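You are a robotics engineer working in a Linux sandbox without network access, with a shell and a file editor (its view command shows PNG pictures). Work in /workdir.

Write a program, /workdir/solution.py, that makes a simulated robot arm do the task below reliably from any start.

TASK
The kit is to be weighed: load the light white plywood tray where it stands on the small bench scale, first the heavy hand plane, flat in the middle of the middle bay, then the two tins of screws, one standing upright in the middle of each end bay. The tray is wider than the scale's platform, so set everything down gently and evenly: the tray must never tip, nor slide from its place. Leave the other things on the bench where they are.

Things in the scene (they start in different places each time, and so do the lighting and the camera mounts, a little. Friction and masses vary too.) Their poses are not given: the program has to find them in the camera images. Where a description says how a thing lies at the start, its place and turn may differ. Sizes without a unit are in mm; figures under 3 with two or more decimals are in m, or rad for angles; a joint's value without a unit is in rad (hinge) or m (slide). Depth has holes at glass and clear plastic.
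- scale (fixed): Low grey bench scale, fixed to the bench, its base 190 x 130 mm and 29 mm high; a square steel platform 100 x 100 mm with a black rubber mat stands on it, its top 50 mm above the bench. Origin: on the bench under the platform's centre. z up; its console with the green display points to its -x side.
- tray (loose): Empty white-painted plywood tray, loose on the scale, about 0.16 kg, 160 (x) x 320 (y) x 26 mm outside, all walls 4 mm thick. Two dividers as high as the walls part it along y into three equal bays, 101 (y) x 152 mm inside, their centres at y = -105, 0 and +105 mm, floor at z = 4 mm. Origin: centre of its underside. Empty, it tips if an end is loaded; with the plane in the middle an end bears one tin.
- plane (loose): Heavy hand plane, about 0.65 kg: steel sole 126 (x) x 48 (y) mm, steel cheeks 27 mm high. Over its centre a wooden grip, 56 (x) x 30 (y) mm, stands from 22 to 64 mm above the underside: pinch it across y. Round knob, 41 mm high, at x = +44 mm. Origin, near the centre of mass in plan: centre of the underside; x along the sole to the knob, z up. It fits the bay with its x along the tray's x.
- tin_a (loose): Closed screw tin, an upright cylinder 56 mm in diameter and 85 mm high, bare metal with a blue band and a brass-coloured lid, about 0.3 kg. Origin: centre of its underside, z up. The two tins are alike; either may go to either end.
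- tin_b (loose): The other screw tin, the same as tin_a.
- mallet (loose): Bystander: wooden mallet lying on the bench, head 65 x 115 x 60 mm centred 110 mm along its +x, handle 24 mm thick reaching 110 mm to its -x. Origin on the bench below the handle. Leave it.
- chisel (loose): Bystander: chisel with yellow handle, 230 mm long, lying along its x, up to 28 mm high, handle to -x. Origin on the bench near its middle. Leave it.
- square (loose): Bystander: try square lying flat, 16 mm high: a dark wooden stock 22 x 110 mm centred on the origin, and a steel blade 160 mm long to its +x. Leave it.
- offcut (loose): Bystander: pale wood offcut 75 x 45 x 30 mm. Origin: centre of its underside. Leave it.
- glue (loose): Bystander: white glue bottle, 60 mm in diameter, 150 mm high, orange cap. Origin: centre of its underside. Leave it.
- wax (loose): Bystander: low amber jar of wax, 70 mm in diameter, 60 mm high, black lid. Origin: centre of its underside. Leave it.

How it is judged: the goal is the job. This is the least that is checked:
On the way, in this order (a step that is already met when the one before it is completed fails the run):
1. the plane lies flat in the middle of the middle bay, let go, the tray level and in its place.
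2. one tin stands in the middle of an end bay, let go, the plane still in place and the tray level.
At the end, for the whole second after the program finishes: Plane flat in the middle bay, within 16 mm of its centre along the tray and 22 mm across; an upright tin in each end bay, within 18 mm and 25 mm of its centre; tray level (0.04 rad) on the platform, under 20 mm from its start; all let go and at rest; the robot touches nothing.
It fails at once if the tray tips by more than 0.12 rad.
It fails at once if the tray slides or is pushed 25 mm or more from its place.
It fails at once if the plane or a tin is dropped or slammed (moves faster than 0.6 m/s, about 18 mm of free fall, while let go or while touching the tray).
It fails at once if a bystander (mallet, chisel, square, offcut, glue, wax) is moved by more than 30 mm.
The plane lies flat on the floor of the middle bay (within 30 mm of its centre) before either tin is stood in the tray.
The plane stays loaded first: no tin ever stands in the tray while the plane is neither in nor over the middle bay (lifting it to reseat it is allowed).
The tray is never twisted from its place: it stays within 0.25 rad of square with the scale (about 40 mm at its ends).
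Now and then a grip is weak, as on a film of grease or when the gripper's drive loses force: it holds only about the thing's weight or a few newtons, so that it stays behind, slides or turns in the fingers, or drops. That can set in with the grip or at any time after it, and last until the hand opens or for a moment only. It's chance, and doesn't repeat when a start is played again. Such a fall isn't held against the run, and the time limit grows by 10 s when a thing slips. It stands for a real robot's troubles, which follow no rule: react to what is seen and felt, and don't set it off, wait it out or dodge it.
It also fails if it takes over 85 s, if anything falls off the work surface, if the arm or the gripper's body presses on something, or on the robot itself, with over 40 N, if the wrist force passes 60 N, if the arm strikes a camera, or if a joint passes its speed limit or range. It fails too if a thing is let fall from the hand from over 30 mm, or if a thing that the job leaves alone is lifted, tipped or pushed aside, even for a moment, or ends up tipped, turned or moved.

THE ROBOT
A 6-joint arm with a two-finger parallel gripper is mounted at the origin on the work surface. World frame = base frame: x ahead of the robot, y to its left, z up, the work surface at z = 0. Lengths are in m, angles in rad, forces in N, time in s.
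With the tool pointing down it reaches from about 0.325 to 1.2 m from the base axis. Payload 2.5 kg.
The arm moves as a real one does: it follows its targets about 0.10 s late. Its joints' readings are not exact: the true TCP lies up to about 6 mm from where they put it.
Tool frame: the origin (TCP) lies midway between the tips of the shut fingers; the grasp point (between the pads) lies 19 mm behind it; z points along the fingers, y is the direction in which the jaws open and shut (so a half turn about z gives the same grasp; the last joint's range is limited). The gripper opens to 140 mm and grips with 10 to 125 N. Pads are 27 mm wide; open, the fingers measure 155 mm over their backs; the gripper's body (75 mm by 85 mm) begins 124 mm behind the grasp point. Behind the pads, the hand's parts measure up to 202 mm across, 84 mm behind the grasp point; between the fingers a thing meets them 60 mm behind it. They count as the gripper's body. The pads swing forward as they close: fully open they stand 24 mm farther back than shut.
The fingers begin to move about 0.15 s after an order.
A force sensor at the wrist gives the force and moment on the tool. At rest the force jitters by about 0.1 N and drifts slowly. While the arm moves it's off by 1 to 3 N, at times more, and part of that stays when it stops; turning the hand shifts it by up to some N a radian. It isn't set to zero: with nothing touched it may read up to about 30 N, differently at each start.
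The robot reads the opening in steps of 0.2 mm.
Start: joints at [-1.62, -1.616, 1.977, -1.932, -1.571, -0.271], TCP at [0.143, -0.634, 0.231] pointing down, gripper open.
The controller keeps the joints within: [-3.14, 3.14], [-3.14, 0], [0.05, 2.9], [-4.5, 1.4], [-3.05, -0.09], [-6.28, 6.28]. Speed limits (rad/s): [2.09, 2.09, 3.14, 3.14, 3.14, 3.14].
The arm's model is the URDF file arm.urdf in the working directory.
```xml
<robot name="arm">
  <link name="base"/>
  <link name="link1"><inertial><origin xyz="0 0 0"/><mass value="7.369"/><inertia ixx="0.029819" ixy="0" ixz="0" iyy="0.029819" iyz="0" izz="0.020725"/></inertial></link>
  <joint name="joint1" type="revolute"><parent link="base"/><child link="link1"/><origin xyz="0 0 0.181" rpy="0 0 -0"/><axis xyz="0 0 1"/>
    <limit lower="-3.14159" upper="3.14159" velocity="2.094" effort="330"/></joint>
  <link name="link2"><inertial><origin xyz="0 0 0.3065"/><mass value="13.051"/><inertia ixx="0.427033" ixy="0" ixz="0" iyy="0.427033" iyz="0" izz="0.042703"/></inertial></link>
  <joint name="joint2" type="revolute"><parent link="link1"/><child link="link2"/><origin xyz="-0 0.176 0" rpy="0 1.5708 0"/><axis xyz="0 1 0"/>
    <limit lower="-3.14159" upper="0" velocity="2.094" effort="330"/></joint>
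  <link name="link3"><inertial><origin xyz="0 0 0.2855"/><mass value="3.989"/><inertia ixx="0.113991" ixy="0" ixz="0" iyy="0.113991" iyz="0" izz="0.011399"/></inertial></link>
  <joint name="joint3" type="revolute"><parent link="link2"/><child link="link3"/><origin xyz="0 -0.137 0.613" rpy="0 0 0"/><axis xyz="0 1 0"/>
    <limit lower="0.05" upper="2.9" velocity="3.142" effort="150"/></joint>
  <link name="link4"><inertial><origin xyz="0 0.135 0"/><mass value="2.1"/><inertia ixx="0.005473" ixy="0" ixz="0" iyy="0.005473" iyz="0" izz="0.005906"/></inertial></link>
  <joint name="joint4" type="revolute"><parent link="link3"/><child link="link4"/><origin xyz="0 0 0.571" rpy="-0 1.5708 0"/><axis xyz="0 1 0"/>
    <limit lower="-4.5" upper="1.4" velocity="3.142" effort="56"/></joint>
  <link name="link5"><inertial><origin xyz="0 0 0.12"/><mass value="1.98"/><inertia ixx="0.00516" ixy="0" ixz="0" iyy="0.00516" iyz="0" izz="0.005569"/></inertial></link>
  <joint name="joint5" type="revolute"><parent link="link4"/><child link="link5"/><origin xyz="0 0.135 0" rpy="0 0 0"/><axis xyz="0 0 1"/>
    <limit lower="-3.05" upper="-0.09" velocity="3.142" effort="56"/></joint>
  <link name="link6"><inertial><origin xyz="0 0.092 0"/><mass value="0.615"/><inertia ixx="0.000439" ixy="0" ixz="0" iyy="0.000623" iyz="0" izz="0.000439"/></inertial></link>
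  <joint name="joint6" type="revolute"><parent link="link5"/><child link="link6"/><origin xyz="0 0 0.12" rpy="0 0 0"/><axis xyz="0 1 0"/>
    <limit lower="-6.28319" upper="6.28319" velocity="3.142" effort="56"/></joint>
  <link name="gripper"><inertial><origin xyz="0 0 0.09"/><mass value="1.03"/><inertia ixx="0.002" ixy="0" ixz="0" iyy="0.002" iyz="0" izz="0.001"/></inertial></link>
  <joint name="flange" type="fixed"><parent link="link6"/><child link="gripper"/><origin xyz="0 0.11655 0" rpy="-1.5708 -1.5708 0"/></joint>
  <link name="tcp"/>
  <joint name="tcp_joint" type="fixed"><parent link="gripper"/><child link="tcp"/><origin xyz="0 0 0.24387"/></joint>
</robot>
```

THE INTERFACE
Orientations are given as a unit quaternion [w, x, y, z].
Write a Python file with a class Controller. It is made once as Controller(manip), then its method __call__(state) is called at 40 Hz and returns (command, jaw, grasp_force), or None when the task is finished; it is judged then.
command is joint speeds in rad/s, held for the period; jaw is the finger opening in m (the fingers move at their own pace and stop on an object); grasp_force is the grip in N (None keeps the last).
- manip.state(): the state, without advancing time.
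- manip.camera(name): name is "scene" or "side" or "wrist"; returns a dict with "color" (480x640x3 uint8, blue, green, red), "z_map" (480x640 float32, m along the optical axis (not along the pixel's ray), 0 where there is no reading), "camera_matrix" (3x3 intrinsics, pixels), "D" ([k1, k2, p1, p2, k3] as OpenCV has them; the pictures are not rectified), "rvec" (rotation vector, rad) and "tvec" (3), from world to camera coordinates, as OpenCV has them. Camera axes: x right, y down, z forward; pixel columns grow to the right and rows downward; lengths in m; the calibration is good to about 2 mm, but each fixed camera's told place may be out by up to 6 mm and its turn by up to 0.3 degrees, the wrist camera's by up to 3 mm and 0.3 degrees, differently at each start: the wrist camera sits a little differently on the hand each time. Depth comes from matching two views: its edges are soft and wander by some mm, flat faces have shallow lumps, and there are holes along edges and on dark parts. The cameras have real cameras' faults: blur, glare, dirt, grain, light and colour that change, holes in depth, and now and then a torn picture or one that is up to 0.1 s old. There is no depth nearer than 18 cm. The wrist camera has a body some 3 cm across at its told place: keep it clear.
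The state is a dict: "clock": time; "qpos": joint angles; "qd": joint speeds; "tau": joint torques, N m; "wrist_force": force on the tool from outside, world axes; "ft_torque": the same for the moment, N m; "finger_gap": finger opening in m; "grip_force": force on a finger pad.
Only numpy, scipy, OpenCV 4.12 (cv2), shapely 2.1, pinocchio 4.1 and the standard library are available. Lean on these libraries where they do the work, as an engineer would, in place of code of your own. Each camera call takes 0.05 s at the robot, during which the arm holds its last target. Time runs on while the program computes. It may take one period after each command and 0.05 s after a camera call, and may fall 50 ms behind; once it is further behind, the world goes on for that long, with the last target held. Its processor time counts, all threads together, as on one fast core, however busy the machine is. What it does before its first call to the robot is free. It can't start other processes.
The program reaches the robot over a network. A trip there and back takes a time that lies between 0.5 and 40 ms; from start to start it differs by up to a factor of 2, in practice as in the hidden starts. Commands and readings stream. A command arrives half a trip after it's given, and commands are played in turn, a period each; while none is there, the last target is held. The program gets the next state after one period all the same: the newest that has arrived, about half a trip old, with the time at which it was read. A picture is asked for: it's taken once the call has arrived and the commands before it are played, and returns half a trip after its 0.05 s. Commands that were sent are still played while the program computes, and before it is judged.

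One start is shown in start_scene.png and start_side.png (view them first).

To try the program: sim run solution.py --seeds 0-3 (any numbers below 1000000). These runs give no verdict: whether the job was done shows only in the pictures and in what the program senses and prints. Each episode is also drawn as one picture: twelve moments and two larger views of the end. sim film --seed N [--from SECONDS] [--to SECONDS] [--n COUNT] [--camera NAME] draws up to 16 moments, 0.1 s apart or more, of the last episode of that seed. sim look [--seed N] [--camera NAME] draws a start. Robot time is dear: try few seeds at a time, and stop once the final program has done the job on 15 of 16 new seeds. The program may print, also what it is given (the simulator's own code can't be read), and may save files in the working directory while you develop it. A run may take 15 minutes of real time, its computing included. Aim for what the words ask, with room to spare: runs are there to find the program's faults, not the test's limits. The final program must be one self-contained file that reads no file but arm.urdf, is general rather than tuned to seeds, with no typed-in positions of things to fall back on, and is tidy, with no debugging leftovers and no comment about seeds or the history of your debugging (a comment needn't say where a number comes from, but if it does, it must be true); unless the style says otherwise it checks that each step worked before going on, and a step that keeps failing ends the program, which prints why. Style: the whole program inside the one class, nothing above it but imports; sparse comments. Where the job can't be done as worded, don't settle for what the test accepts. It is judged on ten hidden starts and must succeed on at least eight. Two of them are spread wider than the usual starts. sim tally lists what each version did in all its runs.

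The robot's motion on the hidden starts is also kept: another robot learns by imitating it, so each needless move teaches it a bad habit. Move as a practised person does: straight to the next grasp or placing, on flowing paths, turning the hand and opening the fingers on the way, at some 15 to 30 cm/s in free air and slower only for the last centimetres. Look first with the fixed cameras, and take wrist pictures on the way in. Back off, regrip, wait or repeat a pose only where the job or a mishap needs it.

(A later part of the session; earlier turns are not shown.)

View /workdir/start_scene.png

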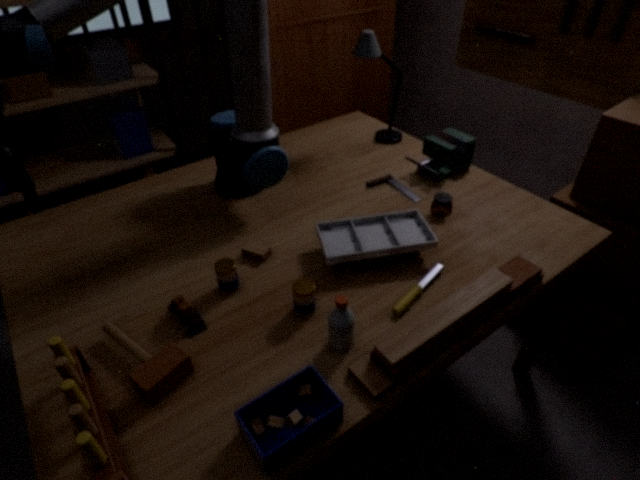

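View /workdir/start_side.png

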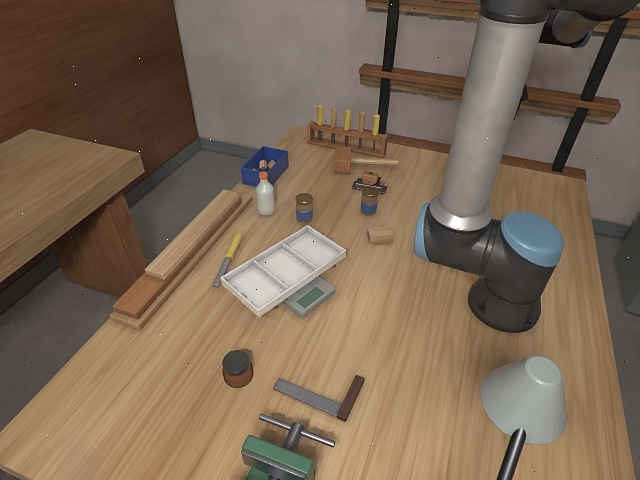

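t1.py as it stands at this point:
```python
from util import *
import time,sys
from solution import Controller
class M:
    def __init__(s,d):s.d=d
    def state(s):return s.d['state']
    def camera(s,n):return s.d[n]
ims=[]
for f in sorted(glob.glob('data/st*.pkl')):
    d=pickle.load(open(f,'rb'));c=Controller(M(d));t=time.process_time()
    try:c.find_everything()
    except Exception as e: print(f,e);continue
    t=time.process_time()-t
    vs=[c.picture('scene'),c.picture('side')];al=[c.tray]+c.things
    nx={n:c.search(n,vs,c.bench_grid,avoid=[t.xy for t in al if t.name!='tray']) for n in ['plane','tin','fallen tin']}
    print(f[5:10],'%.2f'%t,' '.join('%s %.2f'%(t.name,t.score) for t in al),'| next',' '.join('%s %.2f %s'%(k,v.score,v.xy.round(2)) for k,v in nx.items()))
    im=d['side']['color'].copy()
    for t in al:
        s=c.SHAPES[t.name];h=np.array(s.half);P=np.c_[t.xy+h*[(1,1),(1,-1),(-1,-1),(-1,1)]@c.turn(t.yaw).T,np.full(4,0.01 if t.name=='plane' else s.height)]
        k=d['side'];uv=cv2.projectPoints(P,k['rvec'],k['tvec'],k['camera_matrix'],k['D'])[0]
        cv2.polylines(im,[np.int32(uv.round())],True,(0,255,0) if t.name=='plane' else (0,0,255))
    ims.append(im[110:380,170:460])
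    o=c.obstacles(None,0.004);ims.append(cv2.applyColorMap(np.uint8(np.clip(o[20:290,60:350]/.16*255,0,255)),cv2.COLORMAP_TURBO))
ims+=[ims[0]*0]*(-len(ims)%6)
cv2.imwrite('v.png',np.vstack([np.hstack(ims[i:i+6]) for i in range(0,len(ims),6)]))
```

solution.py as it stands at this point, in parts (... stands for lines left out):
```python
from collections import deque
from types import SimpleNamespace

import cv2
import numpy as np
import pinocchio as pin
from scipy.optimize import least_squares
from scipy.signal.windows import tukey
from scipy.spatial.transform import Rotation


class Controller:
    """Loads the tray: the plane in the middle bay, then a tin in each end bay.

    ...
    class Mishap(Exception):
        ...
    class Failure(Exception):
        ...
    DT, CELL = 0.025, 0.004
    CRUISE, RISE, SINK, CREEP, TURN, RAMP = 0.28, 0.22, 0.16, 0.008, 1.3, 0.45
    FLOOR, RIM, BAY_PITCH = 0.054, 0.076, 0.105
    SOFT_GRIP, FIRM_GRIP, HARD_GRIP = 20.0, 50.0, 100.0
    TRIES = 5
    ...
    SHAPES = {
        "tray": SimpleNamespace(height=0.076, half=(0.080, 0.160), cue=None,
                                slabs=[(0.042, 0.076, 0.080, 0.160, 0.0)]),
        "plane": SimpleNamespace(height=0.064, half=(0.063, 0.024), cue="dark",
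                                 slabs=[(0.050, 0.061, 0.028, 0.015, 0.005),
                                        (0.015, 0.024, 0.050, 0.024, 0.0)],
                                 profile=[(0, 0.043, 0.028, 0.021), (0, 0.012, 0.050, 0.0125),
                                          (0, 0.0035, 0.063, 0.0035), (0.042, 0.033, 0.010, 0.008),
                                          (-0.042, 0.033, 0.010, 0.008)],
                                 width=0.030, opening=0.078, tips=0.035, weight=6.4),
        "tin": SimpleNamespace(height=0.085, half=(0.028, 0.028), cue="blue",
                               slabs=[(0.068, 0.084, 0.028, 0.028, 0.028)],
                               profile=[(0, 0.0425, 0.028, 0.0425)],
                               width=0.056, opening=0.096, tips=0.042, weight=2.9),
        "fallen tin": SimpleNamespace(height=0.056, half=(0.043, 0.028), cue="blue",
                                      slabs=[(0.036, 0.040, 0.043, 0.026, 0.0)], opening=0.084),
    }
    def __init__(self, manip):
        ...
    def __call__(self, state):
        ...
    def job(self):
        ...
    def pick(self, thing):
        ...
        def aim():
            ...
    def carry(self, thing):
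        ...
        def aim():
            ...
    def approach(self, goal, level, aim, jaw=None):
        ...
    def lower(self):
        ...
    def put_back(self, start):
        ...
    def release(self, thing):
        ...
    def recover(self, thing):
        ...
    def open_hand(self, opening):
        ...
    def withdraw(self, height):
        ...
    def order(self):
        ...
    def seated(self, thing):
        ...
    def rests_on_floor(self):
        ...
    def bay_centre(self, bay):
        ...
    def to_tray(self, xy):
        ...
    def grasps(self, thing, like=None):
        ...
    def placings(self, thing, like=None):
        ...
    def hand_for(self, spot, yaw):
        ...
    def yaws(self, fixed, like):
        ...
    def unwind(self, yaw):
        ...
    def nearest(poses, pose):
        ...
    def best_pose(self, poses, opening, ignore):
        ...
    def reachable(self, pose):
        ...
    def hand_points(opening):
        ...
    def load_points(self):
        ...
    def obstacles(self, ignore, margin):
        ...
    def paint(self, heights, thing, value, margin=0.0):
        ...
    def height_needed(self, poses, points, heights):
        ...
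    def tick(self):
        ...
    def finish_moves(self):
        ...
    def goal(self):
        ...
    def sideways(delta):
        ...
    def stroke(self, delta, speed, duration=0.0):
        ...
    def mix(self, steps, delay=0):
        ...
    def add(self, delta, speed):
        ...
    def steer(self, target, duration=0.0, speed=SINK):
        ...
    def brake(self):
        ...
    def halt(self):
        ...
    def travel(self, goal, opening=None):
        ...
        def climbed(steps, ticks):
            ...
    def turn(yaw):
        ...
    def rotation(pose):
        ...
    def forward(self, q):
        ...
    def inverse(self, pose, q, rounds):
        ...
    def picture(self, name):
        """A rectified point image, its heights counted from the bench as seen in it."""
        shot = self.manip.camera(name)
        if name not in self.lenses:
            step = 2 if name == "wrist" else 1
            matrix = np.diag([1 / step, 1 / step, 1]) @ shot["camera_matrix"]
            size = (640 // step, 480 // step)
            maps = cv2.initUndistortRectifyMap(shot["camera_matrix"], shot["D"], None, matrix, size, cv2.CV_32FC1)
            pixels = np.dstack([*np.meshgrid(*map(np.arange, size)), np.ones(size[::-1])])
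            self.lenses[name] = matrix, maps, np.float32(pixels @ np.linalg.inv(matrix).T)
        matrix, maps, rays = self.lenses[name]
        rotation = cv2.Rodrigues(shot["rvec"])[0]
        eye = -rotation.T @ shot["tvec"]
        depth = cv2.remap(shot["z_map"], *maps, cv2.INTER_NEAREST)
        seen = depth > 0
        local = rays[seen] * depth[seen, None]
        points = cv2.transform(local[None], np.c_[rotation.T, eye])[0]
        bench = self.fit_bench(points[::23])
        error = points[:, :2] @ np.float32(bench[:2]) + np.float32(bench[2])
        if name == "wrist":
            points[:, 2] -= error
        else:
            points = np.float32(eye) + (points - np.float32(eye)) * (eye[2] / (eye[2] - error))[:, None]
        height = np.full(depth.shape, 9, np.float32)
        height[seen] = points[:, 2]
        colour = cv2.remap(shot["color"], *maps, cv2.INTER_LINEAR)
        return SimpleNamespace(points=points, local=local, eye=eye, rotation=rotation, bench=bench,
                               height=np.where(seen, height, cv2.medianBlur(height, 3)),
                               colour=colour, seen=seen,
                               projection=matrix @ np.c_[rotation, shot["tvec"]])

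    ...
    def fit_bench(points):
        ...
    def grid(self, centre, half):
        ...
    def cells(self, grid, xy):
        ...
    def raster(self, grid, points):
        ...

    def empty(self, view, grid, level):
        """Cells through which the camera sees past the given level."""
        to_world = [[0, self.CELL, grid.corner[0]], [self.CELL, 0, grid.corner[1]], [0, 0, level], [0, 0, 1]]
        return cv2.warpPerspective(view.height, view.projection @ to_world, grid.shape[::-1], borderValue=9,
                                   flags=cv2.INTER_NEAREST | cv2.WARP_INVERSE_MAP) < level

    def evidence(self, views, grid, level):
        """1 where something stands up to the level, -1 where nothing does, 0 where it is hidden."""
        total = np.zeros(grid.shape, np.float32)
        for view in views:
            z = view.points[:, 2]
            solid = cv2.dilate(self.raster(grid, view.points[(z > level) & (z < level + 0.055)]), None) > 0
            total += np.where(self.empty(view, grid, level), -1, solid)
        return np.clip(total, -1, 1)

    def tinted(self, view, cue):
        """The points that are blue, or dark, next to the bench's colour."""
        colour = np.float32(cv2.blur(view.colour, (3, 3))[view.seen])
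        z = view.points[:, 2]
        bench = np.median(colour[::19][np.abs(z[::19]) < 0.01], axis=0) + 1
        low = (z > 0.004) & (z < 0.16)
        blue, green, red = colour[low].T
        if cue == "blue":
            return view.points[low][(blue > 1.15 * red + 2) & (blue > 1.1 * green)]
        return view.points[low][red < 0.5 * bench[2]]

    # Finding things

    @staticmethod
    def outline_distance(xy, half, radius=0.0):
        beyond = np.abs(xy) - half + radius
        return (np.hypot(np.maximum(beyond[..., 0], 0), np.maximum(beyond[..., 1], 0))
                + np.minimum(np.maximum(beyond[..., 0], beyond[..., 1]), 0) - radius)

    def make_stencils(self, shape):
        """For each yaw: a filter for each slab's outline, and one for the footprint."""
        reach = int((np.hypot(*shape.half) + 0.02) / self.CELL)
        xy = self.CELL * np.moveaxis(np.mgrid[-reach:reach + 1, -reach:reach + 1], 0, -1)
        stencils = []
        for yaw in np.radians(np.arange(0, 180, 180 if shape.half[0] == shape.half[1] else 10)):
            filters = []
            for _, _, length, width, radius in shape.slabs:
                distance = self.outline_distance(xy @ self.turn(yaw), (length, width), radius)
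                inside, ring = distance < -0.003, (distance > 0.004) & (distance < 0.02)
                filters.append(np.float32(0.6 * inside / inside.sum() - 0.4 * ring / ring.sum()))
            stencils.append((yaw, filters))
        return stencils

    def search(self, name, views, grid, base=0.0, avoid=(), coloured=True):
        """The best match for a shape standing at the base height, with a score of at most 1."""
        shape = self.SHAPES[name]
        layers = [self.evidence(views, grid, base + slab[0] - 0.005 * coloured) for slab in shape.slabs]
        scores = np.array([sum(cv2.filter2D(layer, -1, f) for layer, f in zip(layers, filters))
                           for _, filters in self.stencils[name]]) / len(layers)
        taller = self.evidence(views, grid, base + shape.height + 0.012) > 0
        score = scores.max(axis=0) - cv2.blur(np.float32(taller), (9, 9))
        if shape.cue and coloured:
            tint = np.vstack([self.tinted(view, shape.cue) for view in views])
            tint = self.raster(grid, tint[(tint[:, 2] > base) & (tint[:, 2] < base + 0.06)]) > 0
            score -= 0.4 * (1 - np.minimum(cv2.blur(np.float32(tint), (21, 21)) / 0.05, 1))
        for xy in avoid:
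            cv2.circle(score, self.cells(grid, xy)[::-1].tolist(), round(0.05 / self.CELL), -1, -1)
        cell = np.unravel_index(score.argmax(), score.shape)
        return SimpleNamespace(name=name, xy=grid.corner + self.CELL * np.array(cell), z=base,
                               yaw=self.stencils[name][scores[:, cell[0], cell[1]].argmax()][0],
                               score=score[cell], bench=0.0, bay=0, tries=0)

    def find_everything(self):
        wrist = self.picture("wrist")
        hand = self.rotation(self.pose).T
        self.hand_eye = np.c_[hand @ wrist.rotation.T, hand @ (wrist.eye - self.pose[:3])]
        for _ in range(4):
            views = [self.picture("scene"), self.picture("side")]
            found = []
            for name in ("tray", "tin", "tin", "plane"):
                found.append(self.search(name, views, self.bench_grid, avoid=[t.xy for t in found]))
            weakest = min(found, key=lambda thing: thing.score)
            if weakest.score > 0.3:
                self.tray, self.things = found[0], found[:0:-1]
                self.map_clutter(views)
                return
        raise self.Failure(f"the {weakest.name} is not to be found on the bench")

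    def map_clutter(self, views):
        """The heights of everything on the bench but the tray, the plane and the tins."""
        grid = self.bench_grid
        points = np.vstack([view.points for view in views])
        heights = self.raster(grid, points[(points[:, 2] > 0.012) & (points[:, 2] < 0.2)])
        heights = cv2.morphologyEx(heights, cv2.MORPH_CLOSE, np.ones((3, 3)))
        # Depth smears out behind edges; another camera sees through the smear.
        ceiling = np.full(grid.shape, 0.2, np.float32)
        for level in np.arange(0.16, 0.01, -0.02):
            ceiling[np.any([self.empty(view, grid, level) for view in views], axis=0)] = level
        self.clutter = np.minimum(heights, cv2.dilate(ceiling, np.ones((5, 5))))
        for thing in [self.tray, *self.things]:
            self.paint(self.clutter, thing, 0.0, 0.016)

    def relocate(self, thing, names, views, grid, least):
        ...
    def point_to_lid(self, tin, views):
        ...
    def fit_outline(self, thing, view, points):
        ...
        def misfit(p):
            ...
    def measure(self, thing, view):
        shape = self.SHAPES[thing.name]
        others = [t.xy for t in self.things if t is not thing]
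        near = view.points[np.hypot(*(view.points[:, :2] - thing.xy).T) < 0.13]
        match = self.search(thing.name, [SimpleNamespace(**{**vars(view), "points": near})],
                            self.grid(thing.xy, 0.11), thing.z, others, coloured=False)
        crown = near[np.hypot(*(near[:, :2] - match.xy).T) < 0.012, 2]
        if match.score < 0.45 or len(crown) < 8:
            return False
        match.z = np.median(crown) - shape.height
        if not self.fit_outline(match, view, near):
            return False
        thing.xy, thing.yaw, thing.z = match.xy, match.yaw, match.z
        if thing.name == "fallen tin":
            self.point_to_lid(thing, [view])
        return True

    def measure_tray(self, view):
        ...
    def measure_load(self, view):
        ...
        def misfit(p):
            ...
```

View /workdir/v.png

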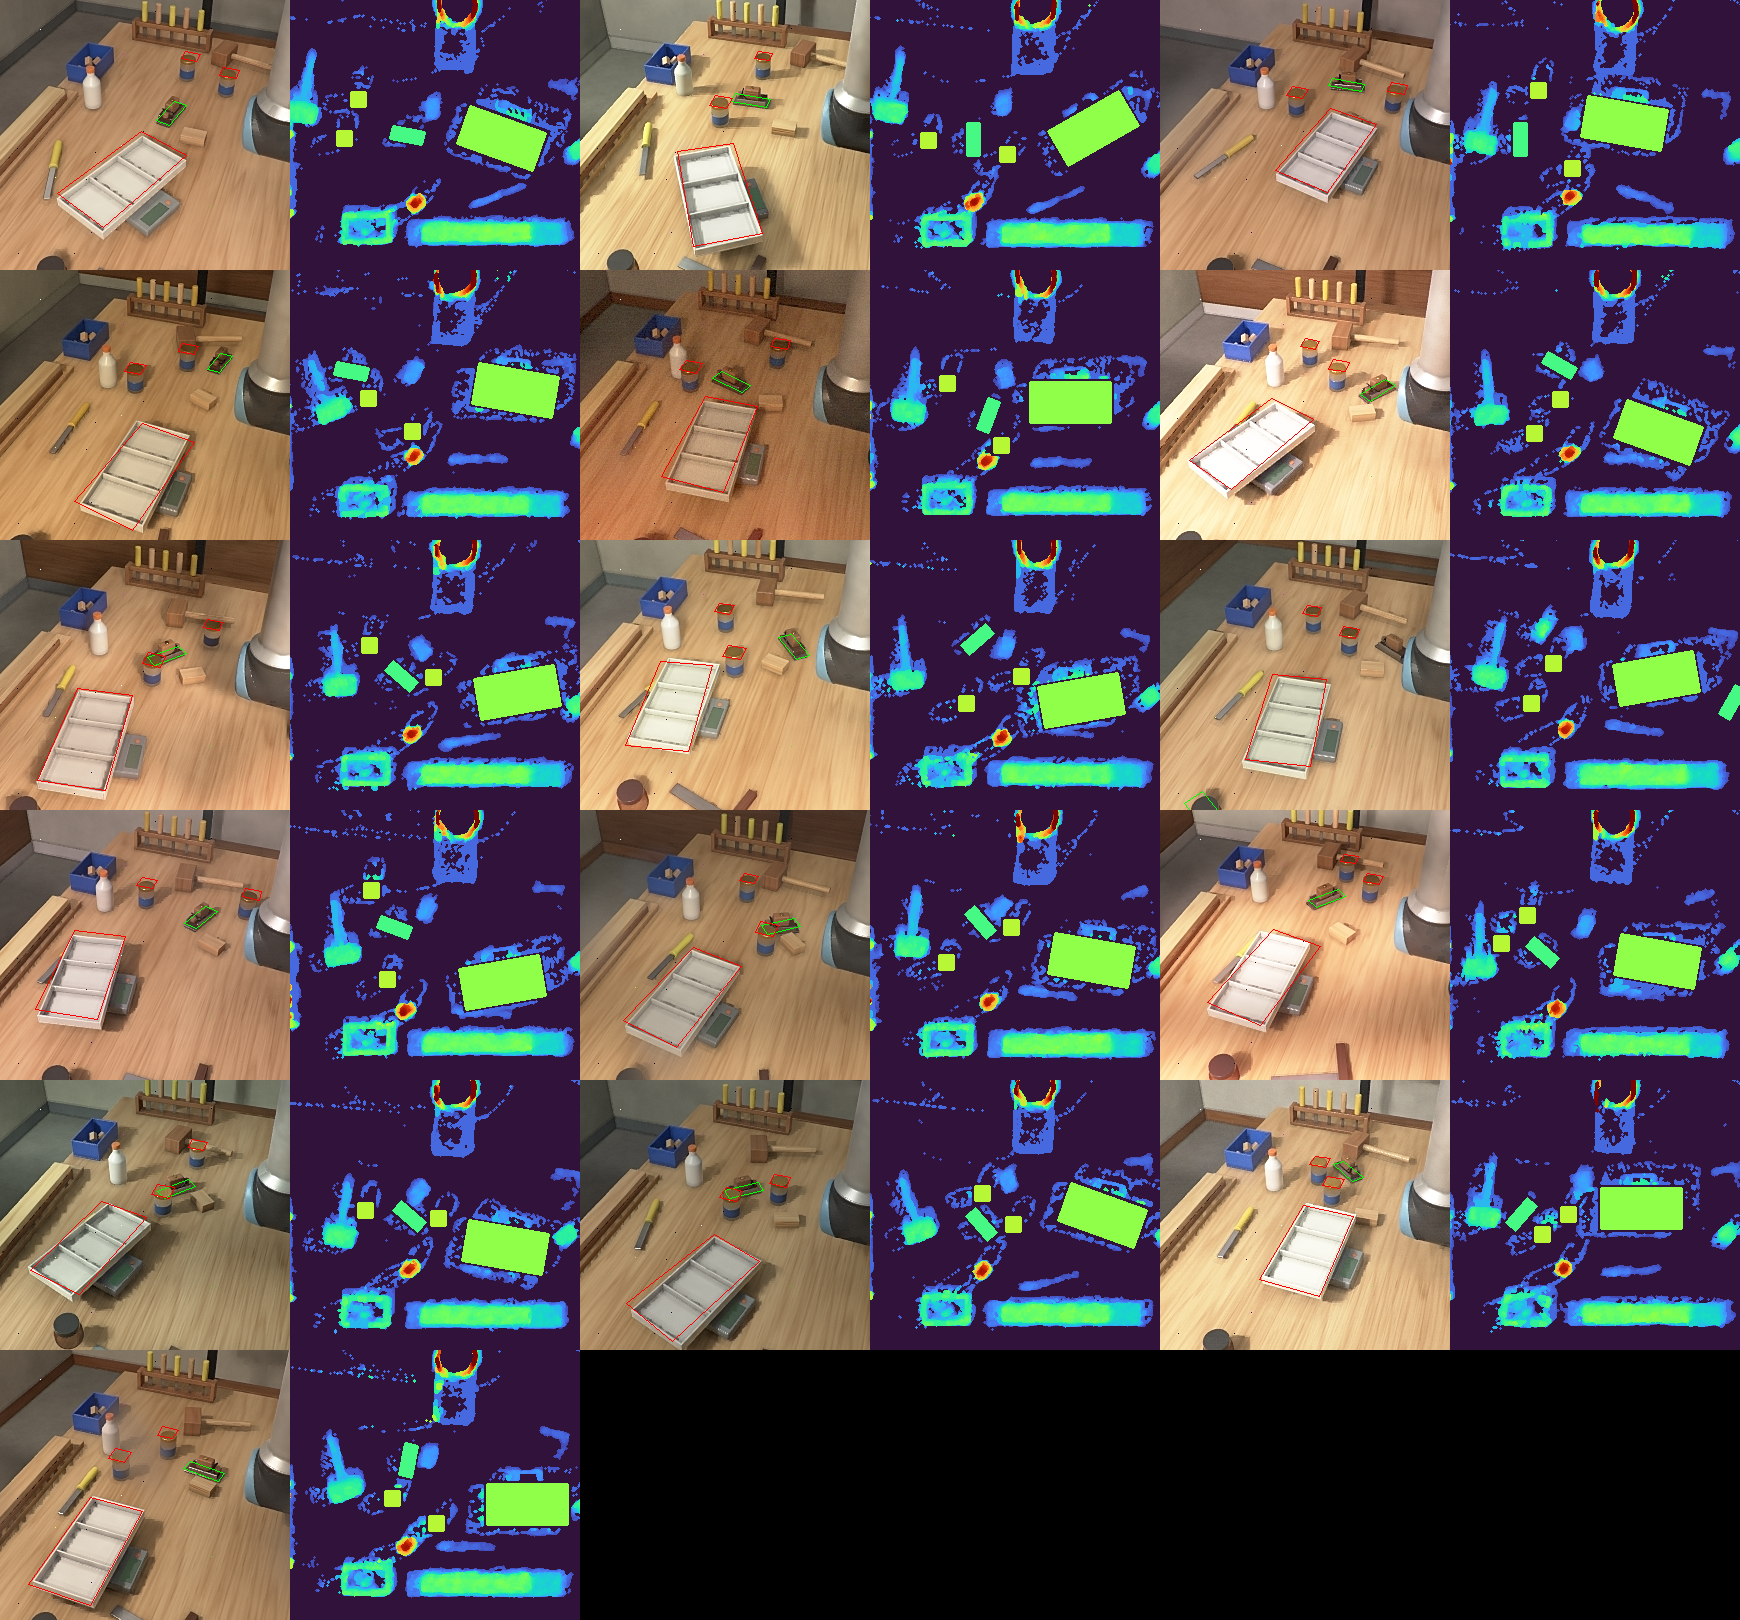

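```bash
cd /workdir; cat > ed1.py <<'E'
s=open('solution.py').read()
def between(a,b,new):
    global s
    i=s.index(a);j=s.index(b,i);s=s[:i]+new+s[j:]
between('    def evidence(','    # Finding things','''    def evidence(self, views, grid, level):
        """1 where something stands up to the level, -1 where nothing does, 0 where it is hidden."""
        total = np.zeros(grid.shape, np.float32)
        for view in views:
            z = view.raised[:, 2]
            solid = cv2.dilate(self.raster(grid, view.raised[(z > level) & (z < level + 0.055)]), None) > 0
            total += np.where(self.empty(view, grid, level), -1, solid)
        return np.clip(total, -1, 1)

    @staticmethod
    def tinted(view, cue):
        """The raised points that are blue, or dark, next to the bench's colour."""
        colour = cv2.blur(view.colour, (3, 3)).reshape(-1, 3)
        bench = np.median(colour[::19][np.abs(view.height.ravel()[::19]) < 0.01], axis=0) + 3
        blue, _, red = ((colour[view.raised_pixels] + 3.0) / bench).T
        return view.raised[blue > 2.1 * red if cue == "blue" else red < 0.5]

''')
between('    def make_stencils(','    def find_everything','''    def make_stencils(self, shape):
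        """For each slab and yaw, weights over the inside of its outline and over a ring around it."""
        reach = int((np.hypot(*shape.half) + 0.02) / self.CELL)
        xy = self.CELL * np.mgrid[-reach:reach + 1, -reach:reach + 1].reshape(2, -1).T
        yaws = np.radians(np.arange(0, 180, 180 if shape.half[0] == shape.half[1] else 6))
        weights = []
        for _, _, length, width, radius in shape.slabs:
            distance = np.array([self.outline_distance(xy @ self.turn(yaw), (length, width), radius) for yaw in yaws])
            masks = distance < -0.003, (distance > 0.005) & (distance < 0.02)
            weights.append([np.float32(mask.T / mask.sum(axis=1)) for mask in masks])
        return reach, yaws, weights

    def search(self, name, views, grid, base=0.0, avoid=(), coloured=True):
        """The best match for a shape standing at the base height, with a score of at most 1."""
        shape, (reach, yaws, weights) = self.SHAPES[name], self.stencils[name]
        layers = [self.evidence(views, grid, base + slab[0] - 0.005 * coloured) for slab in shape.slabs]
        taller = self.evidence(views, grid, base + shape.height + 0.014) > 0
        penalty = cv2.blur(np.float32(taller), (7, 7))
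        core = max(round(1.3 * min(shape.slabs[0][2:4]) / self.CELL), 3)
        likely = (cv2.blur(layers[0], (core, core)) > (0.75 if name == "tray" else 0.3)) & (penalty < 0.5)
        cells = np.argwhere(likely)
        for xy in avoid:
            cells = cells[np.hypot(*(cells - self.cells(grid, xy)).T) > 0.05 / self.CELL]
        match = SimpleNamespace(name=name, xy=None, z=base, yaw=0.0, score=-1.0, bench=0.0, bay=0, tries=0)
        if not len(cells):
            return match
        if shape.cue and coloured:
            tint = np.vstack([self.tinted(view, shape.cue) for view in views])
            tint = self.raster(grid, tint[(tint[:, 2] > base) & (tint[:, 2] < base + 0.05)]) > 0
            penalty += 0.25 * (1 - np.minimum(cv2.blur(np.float32(tint), (21, 21)) / 0.04, 1))
        scores = -penalty[tuple(cells.T)][:, None]
        for layer, (inside, ring) in zip(layers, weights):
            windows = sliding_window_view(np.pad(layer, reach), (2 * reach + 1,) * 2)
            patches = windows[tuple(cells.T)].reshape(len(cells), -1)
            scores = scores + (0.3 + 0.5 * patches @ inside - 0.2 * patches @ ring
                               - 1.2 * np.maximum(patches, 0) @ ring) / len(layers)
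        best, yaw = np.unravel_index(scores.argmax(), scores.shape)
        match.xy, match.yaw, match.score = grid.corner + self.CELL * cells[best], yaws[yaw], scores.max()
        return match

''')
s=s.replace('''        return SimpleNamespace(points=points, local=local, eye=eye, rotation=rotation, bench=bench,
                               height=np.where(seen, height, cv2.medianBlur(height, 3)),
                               colour=colour, seen=seen,
''','''        raised = (points[:, 2] > 0.008) & (points[:, 2] < 0.2)
        return SimpleNamespace(points=points, local=local, eye=eye, rotation=rotation, bench=bench,
                               raised=points[raised], raised_pixels=np.flatnonzero(seen)[raised],
                               height=np.where(seen, height, cv2.medianBlur(height, 3)), colour=colour,
''')
s=s.replace("import pinocchio as pin\n","import pinocchio as pin\nfrom numpy.lib.stride_tricks import sliding_window_view\n")
s=s.replace('''        points = np.vstack([view.points for view in views])
        heights = self.raster(grid, points[(points[:, 2] > 0.012) & (points[:, 2] < 0.2)])
''','''        heights = self.raster(grid, np.vstack([view.raised for view in views]))
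''')
s=s.replace('''avoid=[t.xy for t in found]))
            weakest = min(found, key=lambda thing: thing.score)
            if weakest.score > 0.3:
                self.tray, self.things = found[0], found[:0:-1]
                self.map_clutter(views)
                return
        raise self.Failure(f"the {weakest.name} is not to be found on the bench")''','''avoid=[t.xy for t in found]))
                if found[-1].score < 0.3:
                    break
            else:
                self.tray, self.things = found[0], found[:0:-1]
                self.measure_tray(min(views, key=lambda view: np.hypot(*(view.eye[:2] - self.tray.xy))))
                self.map_clutter(views)
                return
        raise self.Failure(f"the {name} is not to be found on the bench")''')
s=s.replace('''        match = self.search(thing.name, [SimpleNamespace(**{**vars(view), "points": near})],
                            self.grid(thing.xy, 0.11), thing.z, others, coloured=False)
        crown = near[np.hypot(*(near[:, :2] - match.xy).T) < 0.012, 2]
        if match.score < 0.45 or len(crown) < 8:
            return False
''','''        match = self.search(thing.name, [view], self.grid(thing.xy, 0.11), thing.z, others, coloured=False)
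        if match.score < 0.45:
            return False
        crown = near[np.hypot(*(near[:, :2] - match.xy).T) < 0.012, 2]
        if len(crown) < 8:
            return False
''')
open('solution.py','w').write(s)
E
python3 ed1.py; sed -i 's/v.xy.round(2))/np.round(v.xy,2) if v.xy is not None else "")/' t1.py
export OMP_NUM_THREADS=1 OPENBLAS_NUM_THREADS=1; python3 t1.py; python3 - <<'E'
import cProfile,pickle,pstats
from solution import Controller
class M:
    def __init__(s,d):s.d=d
    def state(s):return s.d['state']
    def camera(s,n):return s.d[n]
c=Controller(M(pickle.load(open('data/st000.pkl','rb'))))
cProfile.run('c.find_everything()','/tmp/p');pstats.Stats('/tmp/p').sort_stats('cumtime').print_stats(14)
E
```

View /workdir/v.png

```text
st000 2.78 tray 0.77 plane 0.83 tin 0.80 tin 0.89 | next plane 0.58 [ 0.85 -0.26] tin 0.42 [ 0.82 -0.68] fallen tin 0.66 [0.58 0.49]
st001 3.16 tray 0.79 plane 0.87 tin 0.82 tin 0.87 | next plane 0.60 [0.63 0.48] tin 0.47 [0.37 0.6 ] fallen tin 0.64 [0.63 0.49]
st002 2.19 tray 0.75 plane 0.80 tin 0.80 tin 0.80 | next plane 0.55 [0.58 0.49] tin 0.42 [ 0.04 -0.07] fallen tin 0.64 [0.58 0.49]
st003 2.88 tray 0.74 plane 0.84 tin 0.82 tin 0.84 | next plane 0.58 [0.64 0.52] tin 0.44 [0.92 0.26] fallen tin 0.63 [0.63 0.52]
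st004 2.19 tray 0.74 plane 0.90 tin 0.70 tin 0.80 | next plane 0.51 [0.56 0.48] tin 0.42 [0.91 0.27] fallen tin 0.68 [0.56 0.48]
st005 2.56 tray 0.76 plane 0.78 tin 0.83 tin 0.87 | next plane 0.50 [0.66 0.48] tin 0.44 [0.38 0.6 ] fallen tin 0.58 [0.64 0.5 ]
st006 2.48 tray 0.79 plane 0.77 tin 0.66 tin 0.90 | next plane 0.53 [ 0.94 -0.3 ] tin 0.38 [0.92 0.26] fallen tin 0.61 [ 0.95 -0.3 ]
st007 2.66 tray 0.70 plane 0.85 tin 0.79 tin 0.81 | next plane 0.54 [0.62 0.45] tin 0.57 [0.92 0.27] fallen tin 0.87 [0.61 0.46]
st008 2.31 tray 0.81 plane 0.73 tin 0.89 tin 0.89 | next plane 0.63 [0.63 0.48] tin 0.36 [0.92 0.26] fallen tin 0.67 [0.62 0.48]
st009 1.89 tray 0.79 plane 0.86 tin 0.62 tin 0.85 | next plane 0.57 [0.59 0.5 ] tin 0.38 [ 0.06 -0.02] fallen tin 0.70 [0.58 0.5 ]
st010 2.27 tray 0.76 plane 0.73 tin 0.86 tin 0.92 | next plane 0.60 [0.6  0.49] tin 0.40 [0.06 0.02] fallen tin 0.68 [0.6 0.5]
st011 3.07 tray 0.72 plane 0.80 tin 0.82 tin 0.83 | next plane 0.51 [0.58 0.45] tin 0.44 [ 0.91 -0.05] fallen tin 0.66 [0.58 0.45]
st012 1.74 tray 0.84 plane 0.83 tin 0.92 tin 0.95 | next plane 0.62 [0.6  0.44] tin 0.36 [ 0.85 -0.69] fallen tin 0.68 [0.6  0.45]
st013 1.86 tray 0.73 plane 0.81 tin 0.82 tin 0.92 | next plane 0.53 [0.59 0.52] tin 0.44 [ 0.83 -0.68] fallen tin 0.63 [0.59 0.53]
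st014 2.81 tray 0.78 plane 0.84 tin 0.81 tin 0.83 | next plane 0.54 [0.6  0.44] tin 0.34 [0.92 0.26] fallen tin 0.64 [0.6  0.45]
st015 1.66 tray 0.73 plane 0.78 tin 0.70 tin 0.82 | next plane 0.50 [0.61 0.5 ] tin 0.38 [ 0.83 -0.68] fallen tin 0.68 [0.6  0.52]
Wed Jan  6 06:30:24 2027    /tmp/p

         5311 function calls (5249 primitive calls) in 1.946 seconds

   Ordered by: cumulative time
   List reduced from 336 to 14 due to restriction <14>

   ncalls  tottime  percall  cumtime  percall filename:lineno(function)
        1    0.000    0.000    1.946    1.946 {built-in method builtins.exec}
        1    0.002    0.002    1.946    1.946 <string>:1(<module>)
        1    0.004    0.004    1.944    1.944 /workdir/solution.py:655(find_everything)
        4    1.253    0.313    1.472    0.368 /workdir/solution.py:627(search)
        3    0.191    0.064    0.278    0.093 /workdir/solution.py:525(picture)
        9    0.038    0.004    0.158    0.018 /workdir/solution.py:590(evidence)
       22    0.025    0.001    0.114    0.005 /workdir/solution.py:576(raster)
        1    0.005    0.005    0.106    0.106 /workdir/solution.py:673(map_clutter)
       34    0.011    0.000    0.092    0.003 /workdir/solution.py:584(empty)
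        1    0.000    0.000    0.083    0.083 /workdir/solution.py:753(measure_tray)
        1    0.038    0.038    0.083    0.083 /workdir/solution.py:706(fit_outline)
       34    0.081    0.002    0.081    0.002 {warpPerspective}
       22    0.052    0.002    0.052    0.002 {method 'at' of 'numpy.ufunc' objects}
        6    0.028    0.005    0.038    0.006 /workdir/solution.py:599(tinted)
```

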